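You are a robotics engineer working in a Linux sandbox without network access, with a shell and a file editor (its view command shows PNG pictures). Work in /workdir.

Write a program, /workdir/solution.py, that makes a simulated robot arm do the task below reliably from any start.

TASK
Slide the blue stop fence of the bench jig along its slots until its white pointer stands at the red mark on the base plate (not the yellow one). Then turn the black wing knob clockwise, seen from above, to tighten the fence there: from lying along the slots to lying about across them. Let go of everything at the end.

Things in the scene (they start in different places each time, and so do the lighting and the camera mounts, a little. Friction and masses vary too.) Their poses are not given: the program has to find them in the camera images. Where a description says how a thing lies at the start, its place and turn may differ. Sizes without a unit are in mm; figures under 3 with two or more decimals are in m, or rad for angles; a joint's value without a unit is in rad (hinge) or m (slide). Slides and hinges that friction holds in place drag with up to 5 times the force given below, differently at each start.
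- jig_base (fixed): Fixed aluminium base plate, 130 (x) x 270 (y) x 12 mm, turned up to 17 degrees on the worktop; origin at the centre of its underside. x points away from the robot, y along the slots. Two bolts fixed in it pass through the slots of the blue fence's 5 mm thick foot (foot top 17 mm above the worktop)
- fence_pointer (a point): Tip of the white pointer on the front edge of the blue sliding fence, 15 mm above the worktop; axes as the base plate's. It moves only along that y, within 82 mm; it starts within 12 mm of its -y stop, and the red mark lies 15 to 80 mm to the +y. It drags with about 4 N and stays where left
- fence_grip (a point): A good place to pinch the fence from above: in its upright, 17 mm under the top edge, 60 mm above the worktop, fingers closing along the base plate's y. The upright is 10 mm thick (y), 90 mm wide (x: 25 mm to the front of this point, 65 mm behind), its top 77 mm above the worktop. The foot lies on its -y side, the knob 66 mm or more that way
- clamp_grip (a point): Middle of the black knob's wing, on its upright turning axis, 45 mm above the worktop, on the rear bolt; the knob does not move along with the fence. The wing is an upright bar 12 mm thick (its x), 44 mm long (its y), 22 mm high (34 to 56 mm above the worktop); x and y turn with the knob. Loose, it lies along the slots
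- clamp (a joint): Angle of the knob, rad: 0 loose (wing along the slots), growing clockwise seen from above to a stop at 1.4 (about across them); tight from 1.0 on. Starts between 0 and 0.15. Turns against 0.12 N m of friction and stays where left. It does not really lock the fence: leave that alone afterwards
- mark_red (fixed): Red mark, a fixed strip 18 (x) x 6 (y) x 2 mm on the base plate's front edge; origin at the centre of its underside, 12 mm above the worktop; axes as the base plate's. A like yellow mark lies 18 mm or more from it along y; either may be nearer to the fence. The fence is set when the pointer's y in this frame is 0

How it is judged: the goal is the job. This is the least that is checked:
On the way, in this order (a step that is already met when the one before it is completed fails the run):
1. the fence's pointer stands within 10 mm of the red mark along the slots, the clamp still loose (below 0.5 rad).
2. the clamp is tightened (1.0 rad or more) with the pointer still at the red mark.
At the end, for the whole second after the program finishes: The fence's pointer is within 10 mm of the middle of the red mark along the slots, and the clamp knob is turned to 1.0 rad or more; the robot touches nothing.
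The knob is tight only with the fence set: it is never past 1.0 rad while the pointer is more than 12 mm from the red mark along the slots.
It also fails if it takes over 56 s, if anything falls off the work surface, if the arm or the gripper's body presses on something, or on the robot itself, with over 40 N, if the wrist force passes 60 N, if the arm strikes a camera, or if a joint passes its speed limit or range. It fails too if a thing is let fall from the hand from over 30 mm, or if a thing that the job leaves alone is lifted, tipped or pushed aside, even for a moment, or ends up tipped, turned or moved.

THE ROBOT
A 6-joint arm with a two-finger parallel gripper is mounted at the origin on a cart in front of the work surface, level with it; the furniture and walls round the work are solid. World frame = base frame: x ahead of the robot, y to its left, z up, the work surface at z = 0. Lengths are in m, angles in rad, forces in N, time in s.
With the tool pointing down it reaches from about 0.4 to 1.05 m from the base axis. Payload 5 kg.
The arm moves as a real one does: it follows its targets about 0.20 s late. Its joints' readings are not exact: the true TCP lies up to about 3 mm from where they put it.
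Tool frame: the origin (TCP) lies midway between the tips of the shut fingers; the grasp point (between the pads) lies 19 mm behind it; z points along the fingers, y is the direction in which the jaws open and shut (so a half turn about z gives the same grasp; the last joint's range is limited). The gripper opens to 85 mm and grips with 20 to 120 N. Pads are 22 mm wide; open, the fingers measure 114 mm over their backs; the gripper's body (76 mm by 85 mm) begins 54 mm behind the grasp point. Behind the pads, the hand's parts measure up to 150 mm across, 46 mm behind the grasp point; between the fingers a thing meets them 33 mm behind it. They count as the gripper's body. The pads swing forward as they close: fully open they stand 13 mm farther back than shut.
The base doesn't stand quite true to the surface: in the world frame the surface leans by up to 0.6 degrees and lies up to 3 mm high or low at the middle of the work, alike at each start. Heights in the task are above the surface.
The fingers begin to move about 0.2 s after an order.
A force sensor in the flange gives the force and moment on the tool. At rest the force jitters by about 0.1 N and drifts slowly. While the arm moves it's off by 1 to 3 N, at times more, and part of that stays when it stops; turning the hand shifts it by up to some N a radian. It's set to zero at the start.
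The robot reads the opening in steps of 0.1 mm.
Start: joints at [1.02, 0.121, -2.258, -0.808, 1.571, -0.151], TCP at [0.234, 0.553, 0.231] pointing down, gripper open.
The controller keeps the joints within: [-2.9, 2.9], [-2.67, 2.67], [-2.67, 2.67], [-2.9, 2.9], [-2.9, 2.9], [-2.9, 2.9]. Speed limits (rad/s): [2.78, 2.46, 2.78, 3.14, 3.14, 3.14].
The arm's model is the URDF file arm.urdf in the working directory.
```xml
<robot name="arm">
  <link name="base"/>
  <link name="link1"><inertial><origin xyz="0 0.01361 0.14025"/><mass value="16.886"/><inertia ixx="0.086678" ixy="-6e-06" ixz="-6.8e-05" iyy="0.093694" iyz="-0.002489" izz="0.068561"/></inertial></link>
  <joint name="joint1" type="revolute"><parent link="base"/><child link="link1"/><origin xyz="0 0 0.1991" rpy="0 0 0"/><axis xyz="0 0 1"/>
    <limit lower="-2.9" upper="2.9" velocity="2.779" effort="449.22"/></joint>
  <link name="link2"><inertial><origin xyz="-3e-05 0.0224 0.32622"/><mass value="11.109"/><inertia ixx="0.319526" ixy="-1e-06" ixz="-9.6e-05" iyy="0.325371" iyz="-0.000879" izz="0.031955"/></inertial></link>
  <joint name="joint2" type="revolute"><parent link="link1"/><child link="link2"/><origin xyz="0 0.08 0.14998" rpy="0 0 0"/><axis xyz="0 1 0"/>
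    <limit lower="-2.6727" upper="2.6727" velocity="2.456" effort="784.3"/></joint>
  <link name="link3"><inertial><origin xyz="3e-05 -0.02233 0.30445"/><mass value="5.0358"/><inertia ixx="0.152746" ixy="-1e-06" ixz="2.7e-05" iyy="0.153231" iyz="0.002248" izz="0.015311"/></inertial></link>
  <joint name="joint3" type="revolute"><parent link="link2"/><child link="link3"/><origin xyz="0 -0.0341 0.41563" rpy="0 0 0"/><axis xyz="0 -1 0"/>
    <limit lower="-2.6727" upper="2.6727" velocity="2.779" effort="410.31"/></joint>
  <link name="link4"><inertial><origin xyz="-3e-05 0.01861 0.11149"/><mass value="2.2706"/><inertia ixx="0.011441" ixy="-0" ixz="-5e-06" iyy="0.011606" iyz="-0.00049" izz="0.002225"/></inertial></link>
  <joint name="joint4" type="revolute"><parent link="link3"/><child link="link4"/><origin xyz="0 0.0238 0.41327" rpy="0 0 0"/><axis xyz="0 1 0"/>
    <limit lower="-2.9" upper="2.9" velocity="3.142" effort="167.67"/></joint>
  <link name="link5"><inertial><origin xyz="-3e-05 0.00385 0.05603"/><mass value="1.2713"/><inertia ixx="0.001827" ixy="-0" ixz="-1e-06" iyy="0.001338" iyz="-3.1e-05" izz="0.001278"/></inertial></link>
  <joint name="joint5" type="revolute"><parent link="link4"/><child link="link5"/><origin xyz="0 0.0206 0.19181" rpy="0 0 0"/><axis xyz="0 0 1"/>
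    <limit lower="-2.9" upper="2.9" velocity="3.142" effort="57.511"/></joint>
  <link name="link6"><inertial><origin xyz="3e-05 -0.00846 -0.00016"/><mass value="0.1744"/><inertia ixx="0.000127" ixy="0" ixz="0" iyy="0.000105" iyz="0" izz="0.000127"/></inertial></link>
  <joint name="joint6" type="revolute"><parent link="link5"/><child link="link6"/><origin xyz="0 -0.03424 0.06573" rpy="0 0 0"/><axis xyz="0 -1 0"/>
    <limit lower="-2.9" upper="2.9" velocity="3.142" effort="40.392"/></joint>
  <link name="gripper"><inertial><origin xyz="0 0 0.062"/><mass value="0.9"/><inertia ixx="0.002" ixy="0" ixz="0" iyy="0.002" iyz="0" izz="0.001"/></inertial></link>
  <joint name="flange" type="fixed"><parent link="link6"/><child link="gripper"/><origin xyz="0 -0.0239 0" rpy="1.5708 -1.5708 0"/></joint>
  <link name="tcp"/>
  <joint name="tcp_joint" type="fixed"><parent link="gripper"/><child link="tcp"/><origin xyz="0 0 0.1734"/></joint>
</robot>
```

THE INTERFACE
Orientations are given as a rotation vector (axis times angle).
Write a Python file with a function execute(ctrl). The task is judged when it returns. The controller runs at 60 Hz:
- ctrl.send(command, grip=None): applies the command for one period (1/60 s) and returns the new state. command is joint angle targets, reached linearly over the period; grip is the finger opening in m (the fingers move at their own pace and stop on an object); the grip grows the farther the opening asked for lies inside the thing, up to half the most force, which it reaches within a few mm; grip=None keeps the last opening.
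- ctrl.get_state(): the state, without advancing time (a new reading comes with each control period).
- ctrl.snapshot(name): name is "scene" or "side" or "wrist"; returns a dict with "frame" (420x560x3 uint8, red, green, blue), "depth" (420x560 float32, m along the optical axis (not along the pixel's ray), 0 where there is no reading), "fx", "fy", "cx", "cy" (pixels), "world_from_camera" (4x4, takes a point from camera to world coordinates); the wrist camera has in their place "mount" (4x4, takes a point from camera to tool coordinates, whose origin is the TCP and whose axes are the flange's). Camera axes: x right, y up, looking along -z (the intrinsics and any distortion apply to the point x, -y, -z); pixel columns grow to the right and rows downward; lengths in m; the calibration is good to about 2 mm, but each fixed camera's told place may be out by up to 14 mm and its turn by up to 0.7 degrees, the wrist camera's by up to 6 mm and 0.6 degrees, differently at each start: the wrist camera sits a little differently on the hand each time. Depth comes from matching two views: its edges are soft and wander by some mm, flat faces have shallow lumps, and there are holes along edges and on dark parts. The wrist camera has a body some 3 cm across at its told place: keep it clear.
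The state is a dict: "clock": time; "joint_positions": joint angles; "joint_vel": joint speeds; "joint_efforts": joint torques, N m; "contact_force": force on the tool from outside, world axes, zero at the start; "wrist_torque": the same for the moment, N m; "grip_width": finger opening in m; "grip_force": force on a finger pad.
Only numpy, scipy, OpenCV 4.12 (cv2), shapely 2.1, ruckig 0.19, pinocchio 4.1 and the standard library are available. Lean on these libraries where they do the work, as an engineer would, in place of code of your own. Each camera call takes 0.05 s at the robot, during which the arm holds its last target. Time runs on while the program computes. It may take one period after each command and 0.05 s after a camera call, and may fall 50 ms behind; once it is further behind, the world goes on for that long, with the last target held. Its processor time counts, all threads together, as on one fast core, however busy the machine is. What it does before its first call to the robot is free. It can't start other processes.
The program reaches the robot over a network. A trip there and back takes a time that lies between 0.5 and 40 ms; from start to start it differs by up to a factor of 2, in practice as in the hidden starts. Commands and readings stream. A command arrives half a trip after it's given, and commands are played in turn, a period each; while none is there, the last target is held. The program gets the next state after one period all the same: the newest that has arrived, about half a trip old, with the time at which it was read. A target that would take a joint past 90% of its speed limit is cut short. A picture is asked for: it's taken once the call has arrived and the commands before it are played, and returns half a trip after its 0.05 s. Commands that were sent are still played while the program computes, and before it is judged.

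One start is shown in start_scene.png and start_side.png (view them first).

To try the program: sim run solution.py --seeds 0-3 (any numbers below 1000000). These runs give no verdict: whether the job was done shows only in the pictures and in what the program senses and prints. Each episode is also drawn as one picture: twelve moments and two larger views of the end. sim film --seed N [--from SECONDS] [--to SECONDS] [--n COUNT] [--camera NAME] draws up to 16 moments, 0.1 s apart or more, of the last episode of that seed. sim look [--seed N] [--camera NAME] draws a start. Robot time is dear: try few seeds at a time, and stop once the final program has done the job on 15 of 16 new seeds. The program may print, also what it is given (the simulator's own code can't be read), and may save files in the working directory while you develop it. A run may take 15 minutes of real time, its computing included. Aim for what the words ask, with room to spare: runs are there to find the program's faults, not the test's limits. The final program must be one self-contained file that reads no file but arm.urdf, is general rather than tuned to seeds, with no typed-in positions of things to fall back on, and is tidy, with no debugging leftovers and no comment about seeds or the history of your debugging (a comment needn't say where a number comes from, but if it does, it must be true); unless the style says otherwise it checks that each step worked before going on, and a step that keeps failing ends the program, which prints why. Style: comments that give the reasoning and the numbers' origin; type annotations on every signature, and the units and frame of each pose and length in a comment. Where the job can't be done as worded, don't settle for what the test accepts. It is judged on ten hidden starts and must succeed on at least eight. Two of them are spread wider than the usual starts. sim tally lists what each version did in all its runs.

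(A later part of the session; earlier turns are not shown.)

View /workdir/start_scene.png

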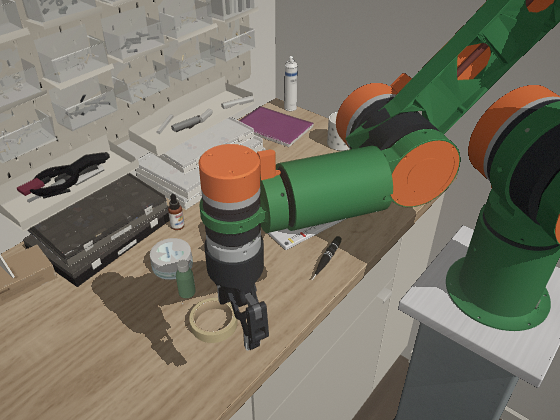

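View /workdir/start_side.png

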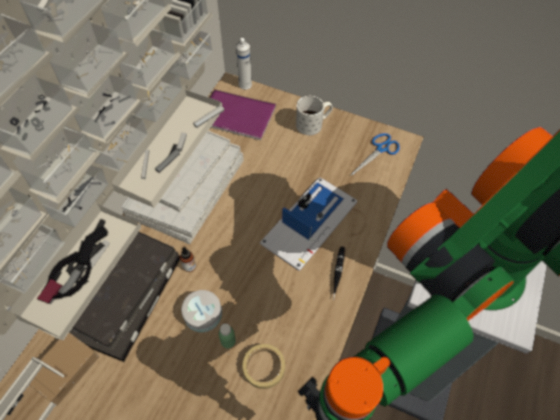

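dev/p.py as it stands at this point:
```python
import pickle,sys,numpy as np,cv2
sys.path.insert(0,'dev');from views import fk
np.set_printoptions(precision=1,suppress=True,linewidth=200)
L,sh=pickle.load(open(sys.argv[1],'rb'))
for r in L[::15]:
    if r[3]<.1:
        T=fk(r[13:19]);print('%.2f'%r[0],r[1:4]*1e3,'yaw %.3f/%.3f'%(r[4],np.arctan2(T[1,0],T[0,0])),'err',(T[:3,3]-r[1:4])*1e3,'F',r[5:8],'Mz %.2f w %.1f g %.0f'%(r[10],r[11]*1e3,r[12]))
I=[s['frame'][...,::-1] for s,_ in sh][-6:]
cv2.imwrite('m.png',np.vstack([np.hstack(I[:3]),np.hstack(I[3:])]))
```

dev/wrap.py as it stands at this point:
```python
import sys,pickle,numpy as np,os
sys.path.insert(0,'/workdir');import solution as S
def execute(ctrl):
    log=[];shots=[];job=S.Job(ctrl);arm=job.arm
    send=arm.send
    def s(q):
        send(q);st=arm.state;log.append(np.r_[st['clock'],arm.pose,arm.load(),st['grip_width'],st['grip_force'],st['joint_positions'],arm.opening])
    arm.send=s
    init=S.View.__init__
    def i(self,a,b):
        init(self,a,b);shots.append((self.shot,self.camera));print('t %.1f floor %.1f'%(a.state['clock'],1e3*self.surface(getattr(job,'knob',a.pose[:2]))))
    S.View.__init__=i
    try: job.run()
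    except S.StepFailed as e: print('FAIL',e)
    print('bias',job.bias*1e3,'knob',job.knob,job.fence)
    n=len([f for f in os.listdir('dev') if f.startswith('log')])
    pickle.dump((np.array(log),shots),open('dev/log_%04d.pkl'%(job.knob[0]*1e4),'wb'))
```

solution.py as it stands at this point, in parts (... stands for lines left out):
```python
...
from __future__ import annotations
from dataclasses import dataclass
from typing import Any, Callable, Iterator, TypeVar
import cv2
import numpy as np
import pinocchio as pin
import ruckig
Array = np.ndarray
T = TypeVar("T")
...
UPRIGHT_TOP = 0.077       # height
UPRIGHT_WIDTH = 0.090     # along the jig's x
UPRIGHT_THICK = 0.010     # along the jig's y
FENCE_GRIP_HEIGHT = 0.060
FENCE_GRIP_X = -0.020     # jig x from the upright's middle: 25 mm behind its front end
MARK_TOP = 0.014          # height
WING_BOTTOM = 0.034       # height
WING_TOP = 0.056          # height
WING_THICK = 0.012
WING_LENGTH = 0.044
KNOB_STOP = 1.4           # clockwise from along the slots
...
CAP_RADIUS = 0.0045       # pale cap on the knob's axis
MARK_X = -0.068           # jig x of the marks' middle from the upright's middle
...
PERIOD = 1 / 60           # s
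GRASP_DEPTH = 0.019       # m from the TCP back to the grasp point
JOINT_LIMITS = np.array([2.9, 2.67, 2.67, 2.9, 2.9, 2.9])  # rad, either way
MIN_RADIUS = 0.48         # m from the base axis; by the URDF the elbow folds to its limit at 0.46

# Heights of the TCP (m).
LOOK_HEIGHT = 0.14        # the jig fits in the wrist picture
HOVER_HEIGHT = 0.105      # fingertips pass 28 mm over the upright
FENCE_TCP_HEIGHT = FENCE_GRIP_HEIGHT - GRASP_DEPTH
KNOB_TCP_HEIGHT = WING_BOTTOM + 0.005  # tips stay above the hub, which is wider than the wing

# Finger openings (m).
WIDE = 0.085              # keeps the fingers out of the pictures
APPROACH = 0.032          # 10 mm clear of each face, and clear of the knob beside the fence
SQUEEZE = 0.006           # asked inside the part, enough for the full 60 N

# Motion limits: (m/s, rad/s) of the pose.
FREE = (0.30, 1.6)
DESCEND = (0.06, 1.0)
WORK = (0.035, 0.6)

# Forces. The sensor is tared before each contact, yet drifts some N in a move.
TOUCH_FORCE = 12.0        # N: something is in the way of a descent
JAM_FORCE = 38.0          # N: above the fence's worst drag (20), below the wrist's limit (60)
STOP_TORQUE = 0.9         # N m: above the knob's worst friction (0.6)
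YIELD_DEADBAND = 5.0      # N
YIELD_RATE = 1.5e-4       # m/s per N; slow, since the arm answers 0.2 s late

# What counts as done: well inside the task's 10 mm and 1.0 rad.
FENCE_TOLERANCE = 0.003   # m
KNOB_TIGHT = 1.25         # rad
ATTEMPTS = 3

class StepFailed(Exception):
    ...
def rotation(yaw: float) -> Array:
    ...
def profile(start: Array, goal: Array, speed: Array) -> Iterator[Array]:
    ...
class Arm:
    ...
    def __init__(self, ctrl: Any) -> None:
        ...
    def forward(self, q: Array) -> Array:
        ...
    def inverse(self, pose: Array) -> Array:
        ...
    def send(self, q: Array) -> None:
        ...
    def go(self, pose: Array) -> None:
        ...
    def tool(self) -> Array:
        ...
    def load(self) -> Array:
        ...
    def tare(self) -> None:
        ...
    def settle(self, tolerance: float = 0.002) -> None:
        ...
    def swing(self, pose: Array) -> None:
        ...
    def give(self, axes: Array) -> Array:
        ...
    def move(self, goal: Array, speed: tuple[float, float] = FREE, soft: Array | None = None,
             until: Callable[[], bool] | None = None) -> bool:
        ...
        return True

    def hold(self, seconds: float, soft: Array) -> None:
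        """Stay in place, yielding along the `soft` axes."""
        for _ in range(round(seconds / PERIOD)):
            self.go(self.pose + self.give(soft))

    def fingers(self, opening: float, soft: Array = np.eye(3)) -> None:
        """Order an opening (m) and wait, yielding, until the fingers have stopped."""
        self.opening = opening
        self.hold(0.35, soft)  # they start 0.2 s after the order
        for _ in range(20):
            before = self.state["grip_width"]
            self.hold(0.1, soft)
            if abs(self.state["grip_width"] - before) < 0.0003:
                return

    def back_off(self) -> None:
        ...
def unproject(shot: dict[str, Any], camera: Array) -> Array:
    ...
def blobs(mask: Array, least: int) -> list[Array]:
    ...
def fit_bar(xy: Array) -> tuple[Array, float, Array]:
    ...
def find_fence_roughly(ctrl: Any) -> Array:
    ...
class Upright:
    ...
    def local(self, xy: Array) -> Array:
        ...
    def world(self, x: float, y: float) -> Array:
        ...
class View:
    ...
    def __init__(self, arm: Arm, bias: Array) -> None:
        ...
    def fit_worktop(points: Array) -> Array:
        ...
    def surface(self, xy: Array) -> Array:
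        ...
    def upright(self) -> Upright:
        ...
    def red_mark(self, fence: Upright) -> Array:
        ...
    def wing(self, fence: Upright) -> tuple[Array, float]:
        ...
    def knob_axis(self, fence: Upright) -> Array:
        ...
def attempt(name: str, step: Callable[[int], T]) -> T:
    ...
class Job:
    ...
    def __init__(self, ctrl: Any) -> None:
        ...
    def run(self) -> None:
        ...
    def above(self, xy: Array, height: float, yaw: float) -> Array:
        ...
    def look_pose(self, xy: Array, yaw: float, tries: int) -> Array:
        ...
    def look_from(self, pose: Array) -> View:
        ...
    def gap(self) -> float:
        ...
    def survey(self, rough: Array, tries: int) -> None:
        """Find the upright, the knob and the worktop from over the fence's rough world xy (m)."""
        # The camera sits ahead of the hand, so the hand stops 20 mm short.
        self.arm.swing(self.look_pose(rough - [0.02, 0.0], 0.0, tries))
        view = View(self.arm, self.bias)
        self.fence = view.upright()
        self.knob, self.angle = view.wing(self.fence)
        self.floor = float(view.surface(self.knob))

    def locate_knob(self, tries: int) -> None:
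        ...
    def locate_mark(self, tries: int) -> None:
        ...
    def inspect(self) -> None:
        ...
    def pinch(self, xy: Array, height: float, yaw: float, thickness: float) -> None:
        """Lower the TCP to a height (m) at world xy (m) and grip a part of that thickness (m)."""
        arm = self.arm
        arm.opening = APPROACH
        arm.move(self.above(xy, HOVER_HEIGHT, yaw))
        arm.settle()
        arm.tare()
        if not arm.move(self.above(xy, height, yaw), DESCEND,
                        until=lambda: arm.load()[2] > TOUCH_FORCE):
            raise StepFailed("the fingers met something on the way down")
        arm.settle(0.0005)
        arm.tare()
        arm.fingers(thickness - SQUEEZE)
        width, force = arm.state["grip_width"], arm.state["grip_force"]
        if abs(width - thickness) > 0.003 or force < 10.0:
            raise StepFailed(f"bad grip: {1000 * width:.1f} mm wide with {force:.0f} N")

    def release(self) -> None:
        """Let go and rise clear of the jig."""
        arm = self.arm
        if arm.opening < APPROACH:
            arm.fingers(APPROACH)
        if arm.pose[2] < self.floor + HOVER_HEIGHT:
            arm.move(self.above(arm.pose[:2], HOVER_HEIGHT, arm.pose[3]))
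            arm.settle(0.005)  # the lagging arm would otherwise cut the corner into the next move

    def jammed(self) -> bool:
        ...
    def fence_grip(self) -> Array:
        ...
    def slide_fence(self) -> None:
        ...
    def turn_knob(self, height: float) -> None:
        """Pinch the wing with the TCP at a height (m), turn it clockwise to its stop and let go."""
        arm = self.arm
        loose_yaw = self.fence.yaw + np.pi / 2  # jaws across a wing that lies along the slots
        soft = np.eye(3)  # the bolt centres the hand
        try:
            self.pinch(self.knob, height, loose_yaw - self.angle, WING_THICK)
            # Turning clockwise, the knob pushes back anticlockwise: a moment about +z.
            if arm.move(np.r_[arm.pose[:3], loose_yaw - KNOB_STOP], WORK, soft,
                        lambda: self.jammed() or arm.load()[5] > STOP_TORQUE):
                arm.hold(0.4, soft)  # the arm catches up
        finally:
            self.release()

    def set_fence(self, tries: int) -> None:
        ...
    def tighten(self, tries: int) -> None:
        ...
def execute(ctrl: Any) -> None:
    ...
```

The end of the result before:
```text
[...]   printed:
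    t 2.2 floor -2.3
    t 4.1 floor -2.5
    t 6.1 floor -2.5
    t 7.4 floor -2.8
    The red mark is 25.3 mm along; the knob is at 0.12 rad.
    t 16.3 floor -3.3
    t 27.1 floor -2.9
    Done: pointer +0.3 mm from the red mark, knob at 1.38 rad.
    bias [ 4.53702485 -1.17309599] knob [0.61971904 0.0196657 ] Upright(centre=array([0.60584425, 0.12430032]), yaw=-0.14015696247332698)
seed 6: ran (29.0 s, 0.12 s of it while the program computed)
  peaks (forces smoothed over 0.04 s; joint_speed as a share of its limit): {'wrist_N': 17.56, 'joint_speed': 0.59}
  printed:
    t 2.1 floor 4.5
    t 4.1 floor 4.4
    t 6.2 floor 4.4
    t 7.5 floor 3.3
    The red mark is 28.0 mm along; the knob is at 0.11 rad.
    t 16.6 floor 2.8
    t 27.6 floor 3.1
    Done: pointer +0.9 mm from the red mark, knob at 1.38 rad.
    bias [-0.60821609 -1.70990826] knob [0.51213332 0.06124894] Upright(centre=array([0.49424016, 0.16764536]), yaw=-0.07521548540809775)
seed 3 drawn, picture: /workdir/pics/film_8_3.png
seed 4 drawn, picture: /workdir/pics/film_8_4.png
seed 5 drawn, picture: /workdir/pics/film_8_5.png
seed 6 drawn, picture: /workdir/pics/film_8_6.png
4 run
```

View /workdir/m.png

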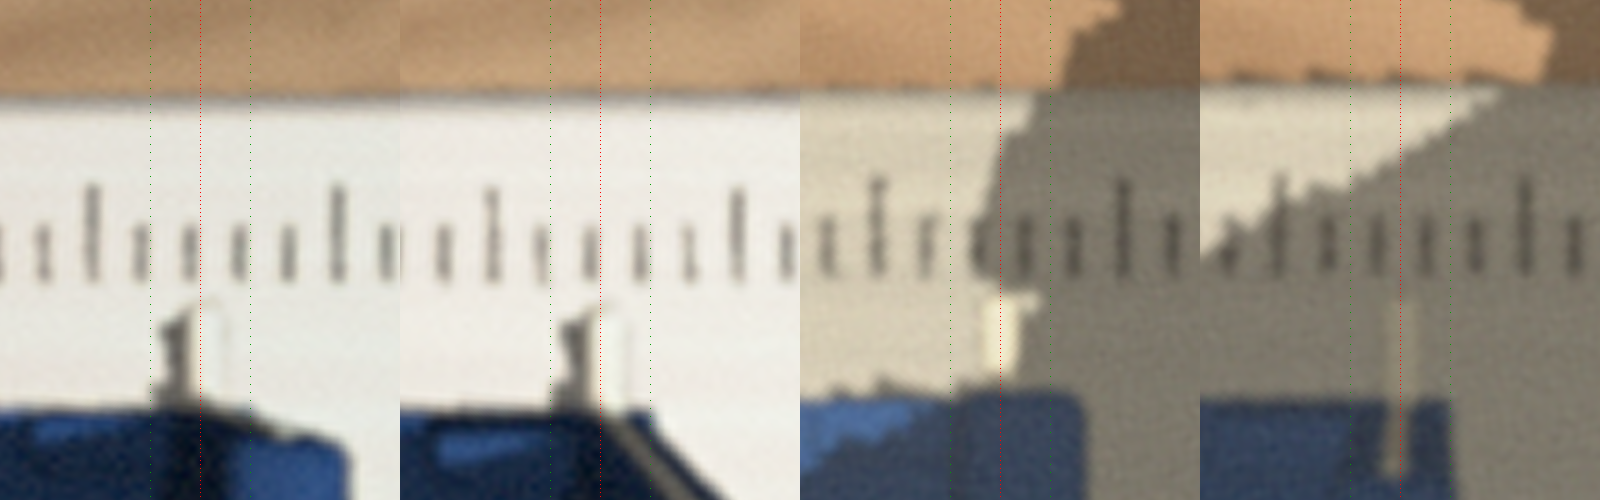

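```bash
cd /workdir; ls dev/log*; python dev/p.py dev/log_6224.pkl | awk 'NR>6'; python dev/p.py dev/log_6197.pkl| awk 'NR>6'; cat > dev/f.py <<'E'
import pickle,glob,sys,numpy as np,cv2
sys.path.insert(0,'.');import solution as S
np.set_printoptions(precision=1,suppress=True,linewidth=200)
for f in sorted(glob.glob('dev/log*')):
    L,sh=pickle.load(open(f,'rb'))
    for s,C in sh[:3]:
        P=S.unproject(s,np.array(s['mount']));W=S.unproject(s,C);pl=S.View.fit_worktop(W[::6,::6].reshape(-1,3))
        k=(P[...,2]<.01)&(P[...,2]>-.045)&(abs(P[...,1])<.06)
        print(f,'floor %.1f'%(1e3*(pl@[C[0,3]-.05,C[1,3],1])),k.sum(),np.percentile(P[k][:,2],[90,95,99])*1e3,np.percentile(P[k][:,0],[5,50,95])*1e3)
    F=np.linalg.norm(L[:,5:8],axis=1);print(' peak',F.max(),L[F.argmax(),[0,5,6,7]])
E
python dev/f.py
```

```text
dev/log_5121.pkl
dev/log_6126.pkl
dev/log_6197.pkl
dev/log_6224.pkl
5.10 [623.   52.7  98.7] yaw 0.211/0.544 err [-0. -0.  0.] F [-0.5  4.1 -0.6] Mz -0.03 w 85.0 g 0
5.35 [623.   52.7  98.7] yaw -0.146/0.147 err [-0. -0.  0.] F [-1.   4.9 -0.7] Mz -0.05 w 85.0 g 0
5.60 [623.   52.7  98.7] yaw -0.252/-0.155 err [-0. -0.  0.] F [ 0.6  7.2 -0.2] Mz -0.07 w 85.0 g 0
5.85 [623.   52.7  98.7] yaw -0.253/-0.242 err [-0. -0.  0.] F [ 0.6  7.  -0. ] Mz -0.07 w 85.0 g 0
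6.18 [623.   52.7  98.7] yaw -0.253/-0.252 err [-0. -0.  0.] F [ 1.1  6.9 -0. ] Mz -0.07 w 85.0 g 0
8.02 [596.2 136.9  98.7] yaw -0.254/-0.254 err [-2.1 12.3 10.9] F [0.6 6.8 0.7] Mz -0.08 w 38.3 g 0
8.27 [596.2 136.8  98.7] yaw -0.254/-0.256 err [-1.8  0.3 -2.8] F [ 1.1  7.5 -0. ] Mz -0.08 w 32.0 g 0
8.52 [596.2 136.8  98.7] yaw -0.254/-0.254 err [0.6 0.5 2. ] F [ 0.7  7.3 -0.5] Mz -0.07 w 32.0 g 0
8.77 [596.2 136.8  97.1] yaw -0.254/-0.254 err [0.2 0.4 2.3] F [ 0.2 -0.3  0. ] Mz 0.01 w 32.0 g 0
9.02 [596.2 136.8  86.2] yaw -0.254/-0.254 err [0.1 0.1 9.7] F [ 0.5 -0.3  0.8] Mz 0.01 w 32.0 g 0
9.27 [596.2 136.8  71.2] yaw -0.254/-0.254 err [-0.9 -0.1 11.2] F [ 0.6 -0.9  0.6] Mz 0.01 w 32.0 g 0
9.52 [596.2 136.8  56.2] yaw -0.254/-0.254 err [-0.4 -0.  11.5] F [ 0.9 -0.6  1. ] Mz 0.01 w 32.0 g 0
9.77 [596.2 136.8  41.6] yaw -0.254/-0.254 err [ 0.  -0.  11.9] F [ 0.1 -0.2  1. ] Mz 0.01 w 32.0 g 0
10.02 [596.2 136.8  34.9] yaw -0.254/-0.254 err [-0.4 -0.   4.6] F [-0.  -0.5  0.2] Mz 0.01 w 32.0 g 0
10.27 [596.2 136.8  34.7] yaw -0.254/-0.254 err [-0.1 -0.   0.4] F [-0.1 -0.1  0.7] Mz 0.00 w 32.0 g 0
10.52 [596.2 136.8  34.7] yaw -0.254/-0.254 err [0.4 0.  0.9] F [-0.4 -0.3  1. ] Mz 0.01 w 32.0 g 0
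10.77 [596.2 136.8  34.7] yaw -0.254/-0.254 err [0.1 0.  0.2] F [-0.2 -0.4  0.7] Mz 0.01 w 32.0 g 0
11.02 [596.2 136.8  34.7] yaw -0.254/-0.254 err [ 0. -0.  0.] F [0.1 0.3 0. ] Mz 0.01 w 32.0 g 0
11.27 [596.2 136.8  34.7] yaw -0.254/-0.254 err [ 0.1 -0.   0.1] F [-8.6  1.2  7.6] Mz -0.12 w 9.4 g 62
11.52 [596.1 137.1  34.8] yaw -0.254/-0.254 err [ 0.1 -0.3 -0. ] F [-8.7  1.1  7.4] Mz -0.12 w 9.4 g 62
11.77 [597.2 141.9  34.9] yaw -0.254/-0.254 err [-0.9 -4.9 -0.1] F [-5.6 -2.7  2.7] Mz -0.13 w 9.4 g 62
12.02 [599.5 150.6  34.9] yaw -0.254/-0.255 err [-1.8 -7.9 -0.1] F [ 0.1 -4.7 -5.5] Mz -0.02 w 9.4 g 60
12.27 [601.8 159.3  34.8] yaw -0.254/-0.254 err [-1.7 -7.5 -0. ] F [  5.1  -5.4 -10.8] Mz -0.10 w 9.4 g 60
12.52 [604.1 168.1  34.6] yaw -0.254/-0.254 err [-1.7 -7.5  0.1] F [ 2.6 -5.  -6.9] Mz -0.12 w 9.4 g 60
12.77 [606.3 176.8  34.6] yaw -0.254/-0.254 err [-1.7 -7.5  0.1] F [ 3.3 -5.3 -6.4] Mz -0.10 w 9.4 g 60
13.02 [608.6 185.6  34.5] yaw -0.254/-0.254 err [-1.7 -7.5  0.1] F [ 3.1 -4.7 -6.4] Mz -0.10 w 9.4 g 60
13.27 [610.4 192.4  34.5] yaw -0.254/-0.254 err [-1.2 -5.7  0.1] F [ 3.  -4.8 -5.6] Mz -0.11 w 9.4 g 60
13.52 [610.7 193.7  34.4] yaw -0.254/-0.254 err [-0.  -1.2  0.1] F [ 2.8 -5.1 -5.9] Mz -0.14 w 9.4 g 60
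13.77 [610.7 193.7  34.4] yaw -0.254/-0.254 err [ 0.3 -0.2  0.1] F [ 2.7 -4.8 -5.7] Mz -0.10 w 9.4 g 60
14.02 [610.7 193.7  34.4] yaw -0.254/-0.254 err [ 0.3 -0.1  0.1] F [ 2.4 -4.7 -4.5] Mz -0.10 w 9.4 g 60
14.27 [610.7 193.7  34.4] yaw -0.254/-0.254 err [ 0.3 -0.   0.1] F [ 0.4  0.2 -0.6] Mz 0.01 w 15.3 g 0
14.52 [610.7 193.7  34.4] yaw -0.254/-0.254 err [0.2 0.3 0.2] F [ 0.4  0.1 -0.1] Mz 0.01 w 32.0 g 0
14.77 [610.7 193.7  44.3] yaw -0.254/-0.254 err [ 0.1  0.3 -9.8] F [ 0.7 -0.2 -0.5] Mz 0.00 w 32.0 g 0
15.02 [610.7 193.7  85.8] yaw -0.254/-0.254 err [ -1.5   0.1 -36.4] F [ 0.3 -0.4 -1.8] Mz 0.01 w 32.0 g 0
15.27 [610.7 193.7  98.7] yaw -0.254/-0.254 err [ 2.4  0.8 -5.3] F [0.3 0.1 0.5] Mz -0.00 w 32.0 g 0
15.52 [610.7 193.7  98.7] yaw -0.254/-0.254 err [ 0.2  0.4 -0.6] F [ 0.5 -0.3 -0.5] Mz 0.01 w 32.0 g 0
18.35 [622.4  51.9  98.7] yaw 1.174/1.055 err [-4.2  9.3  1.6] F [-0.5 -7.1 -1. ] Mz 0.08 w 32.0 g 0
18.60 [622.5  51.8  98.7] yaw 1.175/1.160 err [-1.9  0.5 -0.9] F [-0.8 -6.4 -0.5] Mz 0.07 w 32.0 g 0
18.85 [622.5  51.8  98.7] yaw 1.175/1.174 err [-0.2  0.3  0.4] F [-0.8 -6.2 -0.3] Mz 0.07 w 32.0 g 0
19.10 [622.5  51.8  98.2] yaw 1.175/1.175 err [-0.2  0.3  0.4] F [ 0.4 -0.2  0.1] Mz 0.01 w 32.0 g 0
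19.35 [622.5  51.8  90. ] yaw 1.175/1.175 err [0.3 0.  7.7] F [0.2 0.1 0.4] Mz 0.00 w 32.0 g 0
19.60 [622.5  51.8  75.2] yaw 1.175/1.175 err [ 0.2  0.  12. ] F [ 0.2 -0.4  0.4] Mz 0.00 w 32.0 g 0
19.85 [622.5  51.8  60.2] yaw 1.175/1.175 err [-0.4  0.  11.3] F [ 0.1 -0.8  0.1] Mz 0.00 w 32.0 g 0
20.10 [622.5  51.8  45.2] yaw 1.175/1.175 err [ 0.1 -0.  12.3] F [0.6 0.1 0. ] Mz 0.01 w 32.0 g 0
20.35 [622.5  51.8  34.2] yaw 1.175/1.175 err [-0.1  0.   8.3] F [0.2 0.  0.5] Mz 0.01 w 32.0 g 0
20.60 [622.5  51.8  32.7] yaw 1.175/1.175 err [-0.5  0.   0.7] F [ 0.5 -0.4  0.1] Mz 0.00 w 32.0 g 0
20.85 [622.5  51.8  32.7] yaw 1.175/1.175 err [ 0.3 -0.   0.8] F [ 0.2 -0.4  0.3] Mz 0.01 w 32.0 g 0
21.10 [622.5  51.8  32.7] yaw 1.175/1.175 err [ 0.3 -0.   0.6] F [-0.2  0.   0.6] Mz -0.00 w 32.0 g 0
21.35 [622.5  51.8  32.7] yaw 1.175/1.175 err [-0. -0.  0.] F [ 0.1 -0.2 -0.2] Mz -0.00 w 32.0 g 0
21.60 [622.5  51.8  32.7] yaw 1.175/1.175 err [0. 0. 0.] F [-2.7  0.8  2.8] Mz -0.00 w 16.3 g 11
21.85 [622.2  51.9  33. ] yaw 1.175/1.175 err [ 0.6 -0.1  0.1] F [-12.   -0.6  11.5] Mz -0.27 w 10.9 g 203
22.10 [622.   51.9  33.2] yaw 1.134/1.172 err [ 0.9 -0.  -0.1] F [-11.8  -0.9  11.4] Mz -0.04 w 10.9 g 203
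22.35 [621.7  51.9  33.4] yaw 1.000/1.109 err [ 1.1 -0.  -0.3] F [-9.3 -1.4  4.4] Mz 0.42 w 10.9 g 202
22.60 [621.7  51.9  33.4] yaw 0.850/0.975 err [ 1.1 -0.1 -0.2] F [-3.4 -1.4 -2.1] Mz 0.42 w 10.9 g 201
22.85 [621.7  51.9  33.4] yaw 0.700/0.827 err [ 1.  -0.1 -0.2] F [-4.  -1.2 -2.2] Mz 0.42 w 10.9 g 202
23.10 [621.7  51.9  33.4] yaw 0.550/0.677 err [ 1.  -0.2 -0.2] F [-4.5 -0.5 -1. ] Mz 0.41 w 10.9 g 202
23.35 [621.7  51.9  33.4] yaw 0.400/0.527 err [ 1.  -0.2 -0.2] F [-4.9  0.6 -0.4] Mz 0.41 w 10.9 g 202
23.60 [621.6  51.9  33.4] yaw 0.250/0.377 err [ 1.  -0.2 -0.2] F [-5.9  0.8 -0.1] Mz 0.40 w 10.9 g 202
23.85 [621.6  51.9  33.4] yaw 0.100/0.227 err [ 1.  -0.2 -0.3] F [-5.8  1.6  1.5] Mz 0.38 w 10.9 g 202
24.10 [621.6  51.9  33.4] yaw -0.033/0.078 err [ 0.9 -0.2 -0.3] F [-5.4  2.3  1.7] Mz 0.38 w 10.9 g 202
24.35 [621.5  51.9  33.4] yaw -0.071/-0.034 err [ 0.9 -0.2 -0.3] F [-5.7  2.8  1.5] Mz 0.35 w 10.9 g 202
24.60 [621.5  51.9  33.4] yaw -0.071/-0.065 err [ 0.9 -0.2 -0.3] F [-5.1  3.6  1.5] Mz 0.35 w 10.9 g 202
24.85 [621.5  51.9  33.4] yaw -0.071/-0.068 err [ 0.9 -0.3 -0.3] F [-4.5  3.8  1.7] Mz 0.35 w 10.9 g 202
25.10 [621.5  51.9  33.6] yaw -0.071/-0.069 err [ 1.6 -0.2  0.3] F [ 1.5  6.2 -0.3] Mz -0.05 w 24.1 g 0
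25.35 [621.5  51.9  33.6] yaw -0.071/-0.070 err [ 0.6 -0.2 -0.1] F [ 0.9  6.2 -0.9] Mz -0.05 w 32.0 g 0
25.60 [621.5  51.9  50.7] yaw -0.071/-0.071 err [ -0.3  -0.1 -16.6] F [ 0.9  6.2 -1. ] Mz -0.06 w 32.0 g 0
25.85 [621.5  51.9  91.7] yaw -0.071/-0.071 err [ -1.7  -0.  -34.8] F [ 1.   5.4 -1.9] Mz -0.06 w 32.0 g 0
26.10 [621.5  51.9  98.7] yaw -0.071/-0.071 err [ 2.7 -0.3 -0.5] F [0.9 6.  0.6] Mz -0.05 w 32.0 g 0
26.35 [621.5  51.9  98.7] yaw -0.071/-0.071 err [-0.6 -0.1 -2.1] F [ 0.3  6.6 -1.3] Mz -0.06 w 32.0 g 0
10.72 [583.5 102.7  38.1] yaw -0.129/-0.129 err [ 0.4 -0.   0.9] F [-0.2 -0.   0.3] Mz -0.00 w 32.0 g 0
10.97 [583.5 102.7  38.1] yaw -0.129/-0.129 err [ 0.2 -0.   0.3] F [-0.2  0.3  0.3] Mz 0.01 w 32.0 g 0
11.22 [583.5 102.7  38.1] yaw -0.129/-0.129 err [-0. -0.  0.] F [ 0.2 -0.1 -0.2] Mz -0.01 w 32.0 g 0
11.47 [583.5 102.7  38.1] yaw -0.129/-0.129 err [ 0.1 -0.   0.1] F [-8.5 -0.4  9.3] Mz -0.26 w 9.4 g 63
11.72 [583.4 102.9  38.2] yaw -0.129/-0.129 err [ 0.2 -0.2  0. ] F [-8.6 -0.3  7. ] Mz -0.26 w 9.4 g 62
11.97 [583.9 107.3  38.3] yaw -0.129/-0.129 err [-0.3 -4.5 -0.1] F [-6.1 -3.2  6.1] Mz -0.27 w 9.4 g 62
12.22 [585.  115.9  38.3] yaw -0.129/-0.130 err [-0.8 -8.1 -0. ] F [ 3.7 -4.7 -8.2] Mz -0.19 w 9.4 g 60
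12.47 [586.  124.2  38.1] yaw -0.129/-0.129 err [-0.7 -7.6  0.1] F [ 4.9 -4.8 -9. ] Mz -0.26 w 9.4 g 60
12.72 [586.5 127.8  38. ] yaw -0.129/-0.128 err [-0.1 -3.4  0.2] F [ 1.8 -4.8 -4.7] Mz -0.26 w 9.4 g 60
12.97 [586.5 127.9  38. ] yaw -0.129/-0.128 err [ 0.3 -0.6  0.2] F [ 3.8 -4.9 -5.8] Mz -0.25 w 9.4 g 60
13.22 [586.5 127.9  38. ] yaw -0.129/-0.129 err [ 0.3 -0.4  0.2] F [ 3.  -4.9 -4.8] Mz -0.20 w 9.4 g 60
13.47 [586.5 127.9  38. ] yaw -0.129/-0.129 err [ 0.3 -0.3  0.2] F [ 2.9 -4.9 -4.2] Mz -0.20 w 9.4 g 60
13.72 [586.5 127.9  38. ] yaw -0.129/-0.128 err [0.2 0.  0.2] F [-0.1 -0.3 -0.4] Mz 0.01 w 31.6 g 0
13.97 [586.5 127.9  39. ] yaw -0.129/-0.128 err [ 0.2  0.1 -0.8] F [-0.1 -0.5 -0.5] Mz 0.01 w 32.0 g 0
14.22 [586.5 127.9  69.6] yaw -0.129/-0.128 err [ -0.6   0.1 -29.5] F [ 0.1  0.3 -1. ] Mz -0.00 w 32.0 g 0
18.57 [619.7  19.7  99.7] yaw 1.311/1.311 err [-0.1  0.1  2.3] F [0.3 0.4 0.3] Mz -0.01 w 32.0 g 0
18.82 [619.7  19.7  87.6] yaw 1.311/1.311 err [ 0.5 -0.  11.1] F [0.4 0.2 0.3] Mz 0.01 w 32.0 g 0
19.07 [619.7  19.7  72.6] yaw 1.311/1.311 err [-0.2  0.1 11.9] F [0.1 0.2 0.7] Mz 0.01 w 32.0 g 0
19.32 [619.7  19.7  57.6] yaw 1.311/1.311 err [-0.2  0.  12.2] F [ 0.6 -0.4  0.4] Mz 0.01 w 32.0 g 0
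19.57 [619.7  19.7  43.1] yaw 1.311/1.311 err [ 0.1  0.  12.4] F [0.8 0.3 1. ] Mz 0.01 w 32.0 g 0
19.82 [619.7  19.7  36.3] yaw 1.311/1.311 err [-0.3  0.1  5. ] F [ 0.9 -0.   0.1] Mz 0.01 w 32.0 g 0
20.07 [619.7  19.7  36.1] yaw 1.311/1.311 err [-0.2  0.   0.4] F [0.3 0.  0.2] Mz 0.02 w 32.0 g 0
20.32 [619.7  19.7  36.1] yaw 1.311/1.311 err [ 0.4 -0.   0.9] F [0.5 0.  0.5] Mz 0.00 w 32.0 g 0
20.57 [619.7  19.7  36.1] yaw 1.311/1.311 err [0.1 0.  0.3] F [ 0.9 -0.   0.7] Mz 0.01 w 32.0 g 0
20.82 [619.7  19.7  36.1] yaw 1.311/1.311 err [ 0. -0.  0.] F [-0.  -0.4  0.1] Mz 0.01 w 32.0 g 0
21.07 [619.6  19.7  36.2] yaw 1.311/1.311 err [ 0.1 -0.  -0. ] F [-22.3   3.9  22.7] Mz -0.28 w 10.7 g 62
21.32 [619.   19.7  36.9] yaw 1.306/1.311 err [ 0.8 -0.  -0.7] F [-22.4   3.7  21.9] Mz -0.26 w 10.7 g 62
21.57 [618.5  19.7  37.2] yaw 1.224/1.296 err [ 0.9  0.  -0.8] F [-3.3  1.7 -5.2] Mz 0.38 w 10.7 g 58
21.82 [618.6  19.7  36.9] yaw 1.076/1.200 err [ 0.6  0.  -0.4] F [  9.2   1.3 -19.9] Mz 0.36 w 10.6 g 58
22.07 [618.7  19.7  36.4] yaw 0.926/1.057 err [0.5 0.1 0.1] F [  5.1   2.3 -17.5] Mz 0.36 w 10.6 g 59
22.32 [618.7  19.7  36. ] yaw 0.776/0.908 err [0.5 0.1 0.4] F [-1.9  4.2 -4.9] Mz 0.36 w 10.6 g 61
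22.57 [618.6  19.7  36. ] yaw 0.626/0.758 err [0.6 0.1 0.3] F [-9.1  5.7  3.5] Mz 0.36 w 10.6 g 62
22.82 [618.4  19.8  36. ] yaw 0.476/0.608 err [0.8 0.  0.3] F [-11.4   8.5   5.2] Mz 0.33 w 10.6 g 62
23.07 [618.2  19.9  36. ] yaw 0.326/0.458 err [ 0.8 -0.1  0.3] F [-7.1  9.1  3.3] Mz 0.32 w 10.6 g 62
23.32 [618.2  20.1  36. ] yaw 0.176/0.308 err [ 0.8 -0.2  0.3] F [-6.6 10.4  3.6] Mz 0.30 w 10.6 g 62
23.57 [618.1  20.3  36. ] yaw 0.057/0.160 err [ 0.8 -0.3  0.3] F [-5.7 10.8  4.3] Mz 0.27 w 10.6 g 62
23.82 [618.1  20.4  36. ] yaw 0.034/0.060 err [ 0.8 -0.4  0.3] F [-5.2  7.6  4.1] Mz 0.26 w 10.6 g 62
24.07 [618.1  20.5  36. ] yaw 0.034/0.037 err [ 0.8 -0.4  0.3] F [-5.   6.2  3.9] Mz 0.25 w 10.6 g 62
24.32 [618.1  20.5  36. ] yaw 0.034/0.035 err [ 0.8 -0.4  0.3] F [-5.   5.5  3.9] Mz 0.25 w 10.6 g 62
24.57 [618.1  20.5  36. ] yaw 0.034/0.034 err [ 1.  -0.7  0.5] F [ 4.2 -1.1 -0.7] Mz -0.11 w 30.1 g 0
24.82 [618.1  20.5  36.3] yaw 0.034/0.033 err [ 0.5 -0.5 -0.1] F [ 4.9 -1.2 -0.5] Mz -0.14 w 32.0 g 0
25.07 [618.1  20.5  61.8] yaw 0.034/0.034 err [ -0.9  -0.  -24.9] F [ 5.3 -1.  -1.2] Mz -0.15 w 32.0 g 0
25.32 [618.1  20.5  99. ] yaw 0.034/0.034 err [ -1.2   0.  -32.1] F [ 4.4 -0.9 -1.2] Mz -0.12 w 32.0 g 0
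dev/log_5121.pkl floor 4.2 3426 [-22.5 -17.9  -3.6] [-13.3   5.7  10.9]
dev/log_5121.pkl floor 4.7 3666 [-21.8 -16.1  -0. ] [-11.2   5.7  10.9]
dev/log_5121.pkl floor 4.0 3411 [-23.6 -19.7  -7.4] [-9.8  6.1 10.9]
 peak 26.102961346533426 [ 24.9   8.1  -6.8 -23.8]
dev/log_6126.pkl floor 1.8 3783 [-20.5 -13.7   2.6] [-11.7   6.2  11.6]
dev/log_6126.pkl floor 2.4 3801 [-20.2 -14.1   2.7] [-11.7   5.9  11.5]
dev/log_6126.pkl floor 1.6 3753 [-19.6 -12.3   3.7] [-13.6   6.2  11.6]
 peak 19.782196932681828 [22.4 -6.8  0.6 18.6]
dev/log_6197.pkl floor -2.6 3942 [-17.7 -13.2  -0.7] [-4.2 10.7 15.5]
dev/log_6197.pkl floor -2.3 3990 [-17.  -12.2   0.2] [-5.1 10.6 15.3]
dev/log_6197.pkl floor -2.8 4146 [-17.2 -11.8   0.4] [-6.5 10.6 15.3]
 peak 36.6054234978443 [ 21.  -21.    3.4  29.8]
dev/log_6224.pkl floor -5.9 4228 [-15.2 -10.9   0.3] [-7.5  7.7 12.2]
dev/log_6224.pkl floor -5.5 4241 [-14.8 -10.4   0.6] [-9.3  7.6 12.3]
dev/log_6224.pkl floor -6.0 4162 [-14.5  -9.9   0.8] [-8.2  7.9 12.2]
 peak 49.98977341841662 [ 25.  -11.1  11.8  47.3]
```

```bash
cd /workdir; python - <<'E'
s=open('solution.py').read()
def r(a,b):
    global s
    assert a in s,a
    s=s.replace(a,b)
r("WING_BOTTOM + 0.005  # tips stay above the hub, which is wider than the wing","WING_BOTTOM + 0.007  # tips stay above the hub, which is wider than the wing")
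r("YIELD_RATE = 1.5e-4       # m/s per N; slow, since the arm answers 0.2 s late","YIELD_RATE = 6e-5         # m/s per N; the arm is stiff and 0.2 s late, so faster overshoots")
r("""SQUEEZE = 0.006           # asked inside the part, enough for the full 60 N
""","""SQUEEZE = 0.006           # asked inside the part, enough for the full 60 N
SLACK = 0.005             # from this much over the part's thickness the fingers move slowly
SLOW_FINGERS = 0.012      # m/s; the pads swing along the part as they close, and would jolt it
""")
r('''    def fingers(self, opening: float, soft: Array = np.eye(3)) -> None:
        """Order an opening (m) and wait, yielding, until the fingers have stopped."""
        self.opening = opening
''','''    def ramp_fingers(self, opening: float) -> None:
        """Change the ordered opening (m) slowly, yielding to whatever the pads press on."""
        steps = int(abs(opening - self.opening) / (SLOW_FINGERS * PERIOD)) + 2
        for self.opening in np.linspace(self.opening, opening, steps).tolist():
            self.hold(PERIOD, ANY_WAY)

    def fingers(self, opening: float) -> None:
        """Order an opening (m) and wait, yielding, until the fingers have stopped."""
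        self.opening = opening
''')
r("self.hold(0.35, soft)","self.hold(0.35, ANY_WAY)")
r("self.hold(0.1, soft)","self.hold(0.1, ANY_WAY)")
r("""faster overshoots
""","""faster overshoots
ANY_WAY = np.eye(3)       # yield along all three world axes
""")
r("""        arm.fingers(thickness - SQUEEZE)
""","""        arm.opening = thickness + SLACK
        arm.ramp_fingers(thickness - SQUEEZE)
        arm.fingers(thickness - SQUEEZE)
""")
r("""        if abs(width - thickness) > 0.003 or force < 10.0:
""","""        # A clean grip reads about 60 N; fingertips wedged on the knob's hub read about 200 N.
        if abs(width - thickness) > 0.003 or not 20.0 < force < 120.0:
""")
r("""            arm.fingers(APPROACH)
""","""            arm.ramp_fingers(arm.opening + SQUEEZE + SLACK)
            arm.fingers(APPROACH)
""")
r("""        soft = np.eye(3)  # the bolt centres the hand
""","")
r("""            # Turning clockwise, the knob pushes back anticlockwise: a moment about +z.
            if arm.move(np.r_[arm.pose[:3], loose_yaw - KNOB_STOP], WORK, soft,""","""            # The bolt centres the yielding hand. The knob resists with a moment about +z.
            if arm.move(np.r_[arm.pose[:3], loose_yaw - KNOB_STOP], WORK, ANY_WAY,""")
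r("arm.hold(0.4, soft)","arm.hold(0.4, ANY_WAY)")
r("""        self.floor = float(view.surface(self.knob))
""","""        # The worktop is within 3 mm of z = 0 and the camera's place within 6 mm: weighting the
        # two by their inverse variances leaves the camera one part in five.
        self.floor = float(view.surface(self.knob)) / 5
""")
open('solution.py','w').write(s)
E
rm dev/log*; sim run dev/wrap.py --seeds 4-6 | grep -v floor; for f in dev/log*; do echo $f; python dev/p.py $f | awk '$NF>5' | cut -d' ' -f1- | sed 's/err.*F/F/'; done; python dev/f.py | grep peak
```

```text
seed 4: ran (32.52 s)
  peaks (forces smoothed over 0.04 s; joint_speed as a share of its limit): {'wrist_N': 17.75, 'joint_speed': 0.58}
  printed:
    The red mark is 58.9 mm along; the knob is at 0.16 rad.
    Done: pointer +1.9 mm from the red mark, knob at 1.40 rad.
    bias [0.47574644 0.01627152] knob [0.62258863 0.05176785] Upright(centre=array([0.63002314, 0.18769691]), yaw=-0.24027660714014765)
seed 5: ran (32.02 s)
  peaks (forces smoothed over 0.04 s; joint_speed as a share of its limit): {'wrist_N': 23.47, 'joint_speed': 0.57}
  printed:
    The red mark is 25.2 mm along; the knob is at 0.12 rad.
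    Done: pointer +0.4 mm from the red mark, knob at 1.38 rad.
    bias [ 4.6245553  -1.20124223] knob [0.61962692 0.01970988] Upright(centre=array([0.60598604, 0.12445402]), yaw=-0.13413297757553444)
seed 6: ran (32.37 s)
  peaks (forces smoothed over 0.04 s; joint_speed as a share of its limit): {'wrist_N': 13.41, 'joint_speed': 0.59}
  printed:
    The red mark is 27.9 mm along; the knob is at 0.12 rad.
    Done: pointer +0.3 mm from the red mark, knob at 1.39 rad.
    bias [-0.52466943 -1.84967939] knob [0.51208865 0.06119813] Upright(centre=array([0.49393971, 0.16808839]), yaw=-0.07786839618851715)
seed 4 drawn, picture: /workdir/pics/film_11_4.png
seed 5 drawn, picture: /workdir/pics/film_11_5.png
seed 6 drawn, picture: /workdir/pics/film_11_6.png
3 run
dev/log_5120.pkl
11.97 [471.9 142.2  41.8] yaw -0.076/-0.076 F [-7.3 -3.5  9.4] Mz -0.21 w 9.4 g 55
12.22 [471.8 142.2  41.8] yaw -0.076/-0.076 F [-7.6 -3.4  8.9] Mz -0.21 w 9.4 g 59
12.47 [471.8 142.2  41.9] yaw -0.076/-0.076 F [-7.7 -3.2  8.9] Mz -0.20 w 9.4 g 59
12.72 [471.8 142.7  41.9] yaw -0.076/-0.076 F [-7.5 -3.   8.8] Mz -0.21 w 9.4 g 59
12.97 [472.2 148.3  42. ] yaw -0.076/-0.076 F [-0.5 -4.2  3.7] Mz -0.17 w 9.4 g 58
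13.22 [472.9 157.   42. ] yaw -0.076/-0.076 F [-3.6 -3.8 12.1] Mz -0.20 w 9.4 g 59
13.47 [473.5 165.6  42.1] yaw -0.076/-0.076 F [-1.1 -4.4  6.3] Mz -0.21 w 9.4 g 59
13.72 [473.9 169.8  42.1] yaw -0.076/-0.076 F [ 3.2 -4.9  0.8] Mz -0.18 w 9.4 g 58
13.97 [473.9 170.   42.1] yaw -0.076/-0.076 F [ 7.6 -5.2 -7.5] Mz -0.19 w 9.4 g 58
14.22 [473.9 170.   42.1] yaw -0.076/-0.076 F [ 6.3 -4.7 -5.3] Mz -0.14 w 9.4 g 58
14.47 [473.9 170.   42.1] yaw -0.076/-0.076 F [ 5.6 -4.8 -4.9] Mz -0.14 w 9.4 g 58
14.72 [474.  170.   42.1] yaw -0.076/-0.076 F [ 5.3 -4.7 -4.8] Mz -0.14 w 9.4 g 58
14.97 [474.  170.   42.1] yaw -0.076/-0.076 F [ 5.2 -4.9 -4.4] Mz -0.15 w 9.4 g 58
23.32 [512.1  61.2  41.8] yaw 1.382/1.382 F [ 2.5 -1.1 -1.7] Mz -0.12 w 11.9 g 7
23.57 [512.1  61.2  41.8] yaw 1.382/1.382 F [-4.4 -0.6  8.2] Mz -0.33 w 10.5 g 59
23.82 [512.1  61.2  41.8] yaw 1.382/1.382 F [-4.4 -0.5  8.3] Mz -0.32 w 10.5 g 59
24.07 [512.1  61.2  41.9] yaw 1.382/1.382 F [-4.3 -0.6  8.5] Mz -0.32 w 10.5 g 59
24.32 [512.1  61.2  41.9] yaw 1.341/1.379 F [-4.1 -0.4  8. ] Mz -0.18 w 10.5 g 59
24.57 [512.1  61.2  42. ] yaw 1.207/1.319 F [-3.6 -0.7  8.5] Mz 0.34 w 10.5 g 59
24.82 [512.1  61.2  42. ] yaw 1.057/1.187 F [-3.8 -1.5  9.8] Mz 0.35 w 10.5 g 59
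25.07 [512.1  61.2  42.1] yaw 0.907/1.039 F [-2.8 -0.9  9.5] Mz 0.40 w 10.5 g 59
25.32 [512.1  61.2  42.2] yaw 0.757/0.889 F [-3.1 -1.5  9.9] Mz 0.40 w 10.5 g 59
25.57 [512.1  61.2  42.2] yaw 0.607/0.739 F [-2.  -2.2  9.8] Mz 0.44 w 10.5 g 59
25.82 [512.1  61.2  42.3] yaw 0.457/0.589 F [-1.6 -2.7 10.5] Mz 0.49 w 10.5 g 59
26.07 [512.1  61.2  42.4] yaw 0.307/0.439 F [-1.4 -3.5  7.5] Mz 0.49 w 10.5 g 59
26.32 [512.1  61.2  42.4] yaw 0.163/0.289 F [-0.7 -4.   5.9] Mz 0.53 w 10.5 g 59
26.57 [512.1  61.2  42.4] yaw 0.101/0.159 F [ 0.  -5.   6.2] Mz 0.55 w 10.5 g 59
26.82 [512.1  61.2  42.4] yaw 0.099/0.109 F [ 0.2 -4.8  6. ] Mz 0.55 w 10.5 g 59
27.07 [512.1  61.2  42.4] yaw 0.099/0.102 F [-0.1 -5.1  5.5] Mz 0.55 w 10.5 g 59
27.32 [512.1  61.2  42.4] yaw 0.099/0.102 F [ 0.2 -5.1  5.3] Mz 0.55 w 10.5 g 59
27.57 [512.1  61.2  42.4] yaw 0.099/0.102 F [ 0.1 -5.1  5.1] Mz 0.55 w 10.5 g 59
dev/log_6196.pkl
11.97 [583.3 102.8  40.4] yaw -0.129/-0.129 F [-7.1  3.7  8. ] Mz -0.21 w 9.4 g 59
12.22 [583.3 102.8  40.5] yaw -0.129/-0.129 F [-7.1  3.7  7.9] Mz -0.21 w 9.4 g 59
12.47 [583.2 102.8  40.5] yaw -0.129/-0.129 F [-7.4  3.6  8. ] Mz -0.21 w 9.4 g 59
12.72 [583.5 104.8  40.6] yaw -0.129/-0.129 F [-7.2  3.5  8. ] Mz -0.21 w 9.4 g 59
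12.97 [584.4 112.4  40.6] yaw -0.129/-0.130 F [-2.3 -4.3 -2.8] Mz -0.13 w 9.4 g 58
13.22 [585.6 121.2  40.6] yaw -0.129/-0.129 F [ 1.2 -4.7 -6.9] Mz -0.19 w 9.4 g 58
13.47 [586.3 127.1  40.5] yaw -0.129/-0.129 F [ 4.3 -5.1 -9.6] Mz -0.21 w 9.4 g 58
13.72 [586.4 127.8  40.5] yaw -0.129/-0.129 F [ 3.5 -4.8 -8.6] Mz -0.25 w 9.4 g 58
13.97 [586.4 127.8  40.4] yaw -0.129/-0.129 F [ 2.8 -4.9 -7. ] Mz -0.20 w 9.4 g 58
14.22 [586.4 127.8  40.4] yaw -0.129/-0.129 F [ 2.1 -4.8 -5.5] Mz -0.19 w 9.4 g 58
14.47 [586.4 127.8  40.4] yaw -0.129/-0.129 F [ 2.2 -5.  -5.8] Mz -0.18 w 9.4 g 58
14.72 [586.4 127.8  40.4] yaw -0.129/-0.129 F [ 2.1 -4.9 -5.5] Mz -0.18 w 9.4 g 58
23.07 [619.6  19.7  40.4] yaw 1.306/1.306 F [-10.3   1.8  10.8] Mz -0.05 w 11.5 g 18
23.32 [619.5  19.7  40.6] yaw 1.306/1.306 F [-15.5   2.6  17.9] Mz -0.07 w 10.6 g 59
23.57 [619.3  19.7  40.8] yaw 1.306/1.306 F [-15.3   2.5  18. ] Mz -0.07 w 10.6 g 59
23.82 [619.2  19.7  41. ] yaw 1.305/1.306 F [-15.6   2.6  17.7] Mz -0.07 w 10.6 g 59
24.07 [619.   19.7  41.1] yaw 1.244/1.299 F [-15.7   1.7   8.5] Mz 0.27 w 10.5 g 59
24.32 [618.9  19.7  41.1] yaw 1.101/1.220 F [-12.3   2.    5.1] Mz 0.38 w 10.5 g 59
24.57 [618.8  19.7  41.1] yaw 0.951/1.082 F [-9.9  2.   3.6] Mz 0.38 w 10.5 g 59
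24.82 [618.7  19.7  41.1] yaw 0.801/0.933 F [-8.6  2.6  4.8] Mz 0.40 w 10.5 g 59
25.07 [618.7  19.7  41.1] yaw 0.651/0.783 F [-8.4  3.7  5.4] Mz 0.38 w 10.5 g 59
25.32 [618.6  19.7  41.2] yaw 0.501/0.633 F [-8.9  3.8  5.7] Mz 0.36 w 10.5 g 59
25.57 [618.6  19.7  41.2] yaw 0.351/0.483 F [-7.6  5.   6.4] Mz 0.34 w 10.5 g 59
25.82 [618.5  19.7  41.2] yaw 0.201/0.333 F [-7.5  5.   5.9] Mz 0.33 w 10.5 g 59
26.07 [618.5  19.7  41.2] yaw 0.070/0.184 F [-7.2  5.3  6.5] Mz 0.31 w 10.5 g 59
26.32 [618.5  19.7  41.2] yaw 0.035/0.073 F [-5.9  5.6  5.2] Mz 0.27 w 10.5 g 59
26.57 [618.5  19.7  41.2] yaw 0.035/0.042 F [-4.9  5.9  5.3] Mz 0.24 w 10.5 g 59
26.82 [618.5  19.8  41.2] yaw 0.035/0.038 F [-5.4  5.9  5.1] Mz 0.24 w 10.5 g 59
27.07 [618.5  19.8  41.2] yaw 0.035/0.038 F [-5.1  5.7  4.9] Mz 0.23 w 10.5 g 59
27.32 [618.5  19.8  41.2] yaw 0.035/0.038 F [-5.1  6.1  5. ] Mz 0.24 w 10.5 g 59
dev/log_6225.pkl
11.42 [596.4 136.7  39.7] yaw -0.254/-0.254 F [-4.4 -1.2  4.9] Mz -0.12 w 9.9 g 12
11.67 [596.4 136.7  39.8] yaw -0.254/-0.254 F [-9.7 -1.1 10.1] Mz -0.15 w 9.4 g 59
11.92 [596.3 136.7  39.9] yaw -0.254/-0.254 F [-9.7 -1.3 10.3] Mz -0.16 w 9.4 g 59
12.17 [596.2 136.7  39.9] yaw -0.254/-0.254 F [-9.4 -1.5 10.4] Mz -0.16 w 9.4 g 59
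12.42 [596.9 139.4  40. ] yaw -0.254/-0.254 F [-9.8 -1.3 10.2] Mz -0.15 w 9.4 g 59
12.67 [599.  147.5  40. ] yaw -0.254/-0.255 F [ 0.5 -4.5 -6.8] Mz -0.04 w 9.4 g 58
12.92 [601.2 156.2  40. ] yaw -0.254/-0.254 F [ 3.2 -5.9 -9.9] Mz -0.15 w 9.4 g 58
13.17 [603.5 165.   39.9] yaw -0.254/-0.254 F [ 3.9 -5.5 -9.8] Mz -0.16 w 9.4 g 58
13.42 [605.8 173.7  39.8] yaw -0.254/-0.254 F [ 3.2 -4.9 -9.2] Mz -0.14 w 9.4 g 58
13.67 [608.  182.5  39.8] yaw -0.254/-0.254 F [ 3.3 -4.9 -8.4] Mz -0.14 w 9.4 g 58
13.92 [610.2 190.6  39.7] yaw -0.254/-0.254 F [ 3.6 -5.5 -8.4] Mz -0.14 w 9.4 g 58
14.17 [611.  193.7  39.7] yaw -0.254/-0.254 F [ 3.2 -5.3 -7.8] Mz -0.16 w 9.4 g 58
14.42 [611.  193.7  39.6] yaw -0.254/-0.254 F [ 3.2 -4.9 -7.6] Mz -0.15 w 9.4 g 58
14.67 [611.  193.7  39.6] yaw -0.254/-0.254 F [ 2.5 -4.6 -6.7] Mz -0.11 w 9.4 g 59
14.92 [611.  193.7  39.6] yaw -0.254/-0.254 F [ 3.6 -5.2 -6.8] Mz -0.11 w 9.4 g 59
15.17 [611.  193.7  39.6] yaw -0.254/-0.254 F [ 3.5 -5.1 -6.8] Mz -0.10 w 9.4 g 59
15.42 [611.  193.7  39.5] yaw -0.254/-0.254 F [ 5.1 -4.7 -9.2] Mz -0.13 w 9.5 g 44
23.75 [622.6  51.8  39.8] yaw 1.175/1.175 F [-9.6  1.9 12.2] Mz -0.24 w 10.9 g 49
24.00 [622.5  51.8  39.9] yaw 1.175/1.175 F [-10.8   1.8  13.6] Mz -0.24 w 10.6 g 59
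24.25 [622.4  51.8  40. ] yaw 1.175/1.175 F [-10.7   1.6  13.5] Mz -0.25 w 10.6 g 59
24.50 [622.3  51.8  40.1] yaw 1.159/1.175 F [-10.9   2.   13.6] Mz -0.25 w 10.6 g 59
24.75 [622.2  51.8  40.3] yaw 1.050/1.141 F [-10.9   1.5  13.5] Mz 0.41 w 10.6 g 59
25.00 [622.1  51.8  40.4] yaw 0.900/1.023 F [-12.6   1.5   8.1] Mz 0.41 w 10.6 g 59
25.25 [622.   51.8  40.4] yaw 0.750/0.877 F [-12.8   2.5   5.1] Mz 0.41 w 10.6 g 59
25.50 [621.9  51.8  40.4] yaw 0.600/0.727 F [-13.    2.4   3.8] Mz 0.41 w 10.6 g 59
25.75 [621.8  51.8  40.4] yaw 0.450/0.577 F [-10.7   3.    2.9] Mz 0.39 w 10.6 g 59
26.00 [621.7  51.8  40.4] yaw 0.300/0.427 F [-9.5  4.7  3.2] Mz 0.39 w 10.6 g 59
26.25 [621.7  51.8  40.4] yaw 0.150/0.277 F [-7.5  5.3  1.8] Mz 0.39 w 10.6 g 59
26.50 [621.7  51.8  40.4] yaw 0.003/0.127 F [-7.7  5.9  1.8] Mz 0.37 w 10.6 g 59
26.75 [621.6  51.8  40.4] yaw -0.071/-0.007 F [-5.8  6.8  1.6] Mz 0.35 w 10.6 g 59
27.00 [621.6  51.8  40.4] yaw -0.074/-0.063 F [-5.3  7.2  1.5] Mz 0.35 w 10.6 g 59
27.25 [621.6  51.9  40.4] yaw -0.074/-0.071 F [-5.   7.4  2. ] Mz 0.35 w 10.6 g 59
27.50 [621.6  51.9  40.4] yaw -0.074/-0.072 F [-5.2  7.4  2.1] Mz 0.34 w 10.6 g 59
27.75 [621.6  51.9  40.4] yaw -0.074/-0.072 F [-5.1  7.4  2. ] Mz 0.34 w 10.6 g 59
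28.00 [621.6  52.   40.4] yaw -0.074/-0.073 F [ 2.8  8.4 -7.2] Mz 0.11 w 11.8 g 7
 peak 14.610080726881412 [ 15.1   9.2  -3.4 -10.9]
 peak 23.960840545156557 [ 23.2 -15.5   2.3  18.1]
 peak 18.104864298552354 [ 24.7 -11.    1.5  14.3]
```

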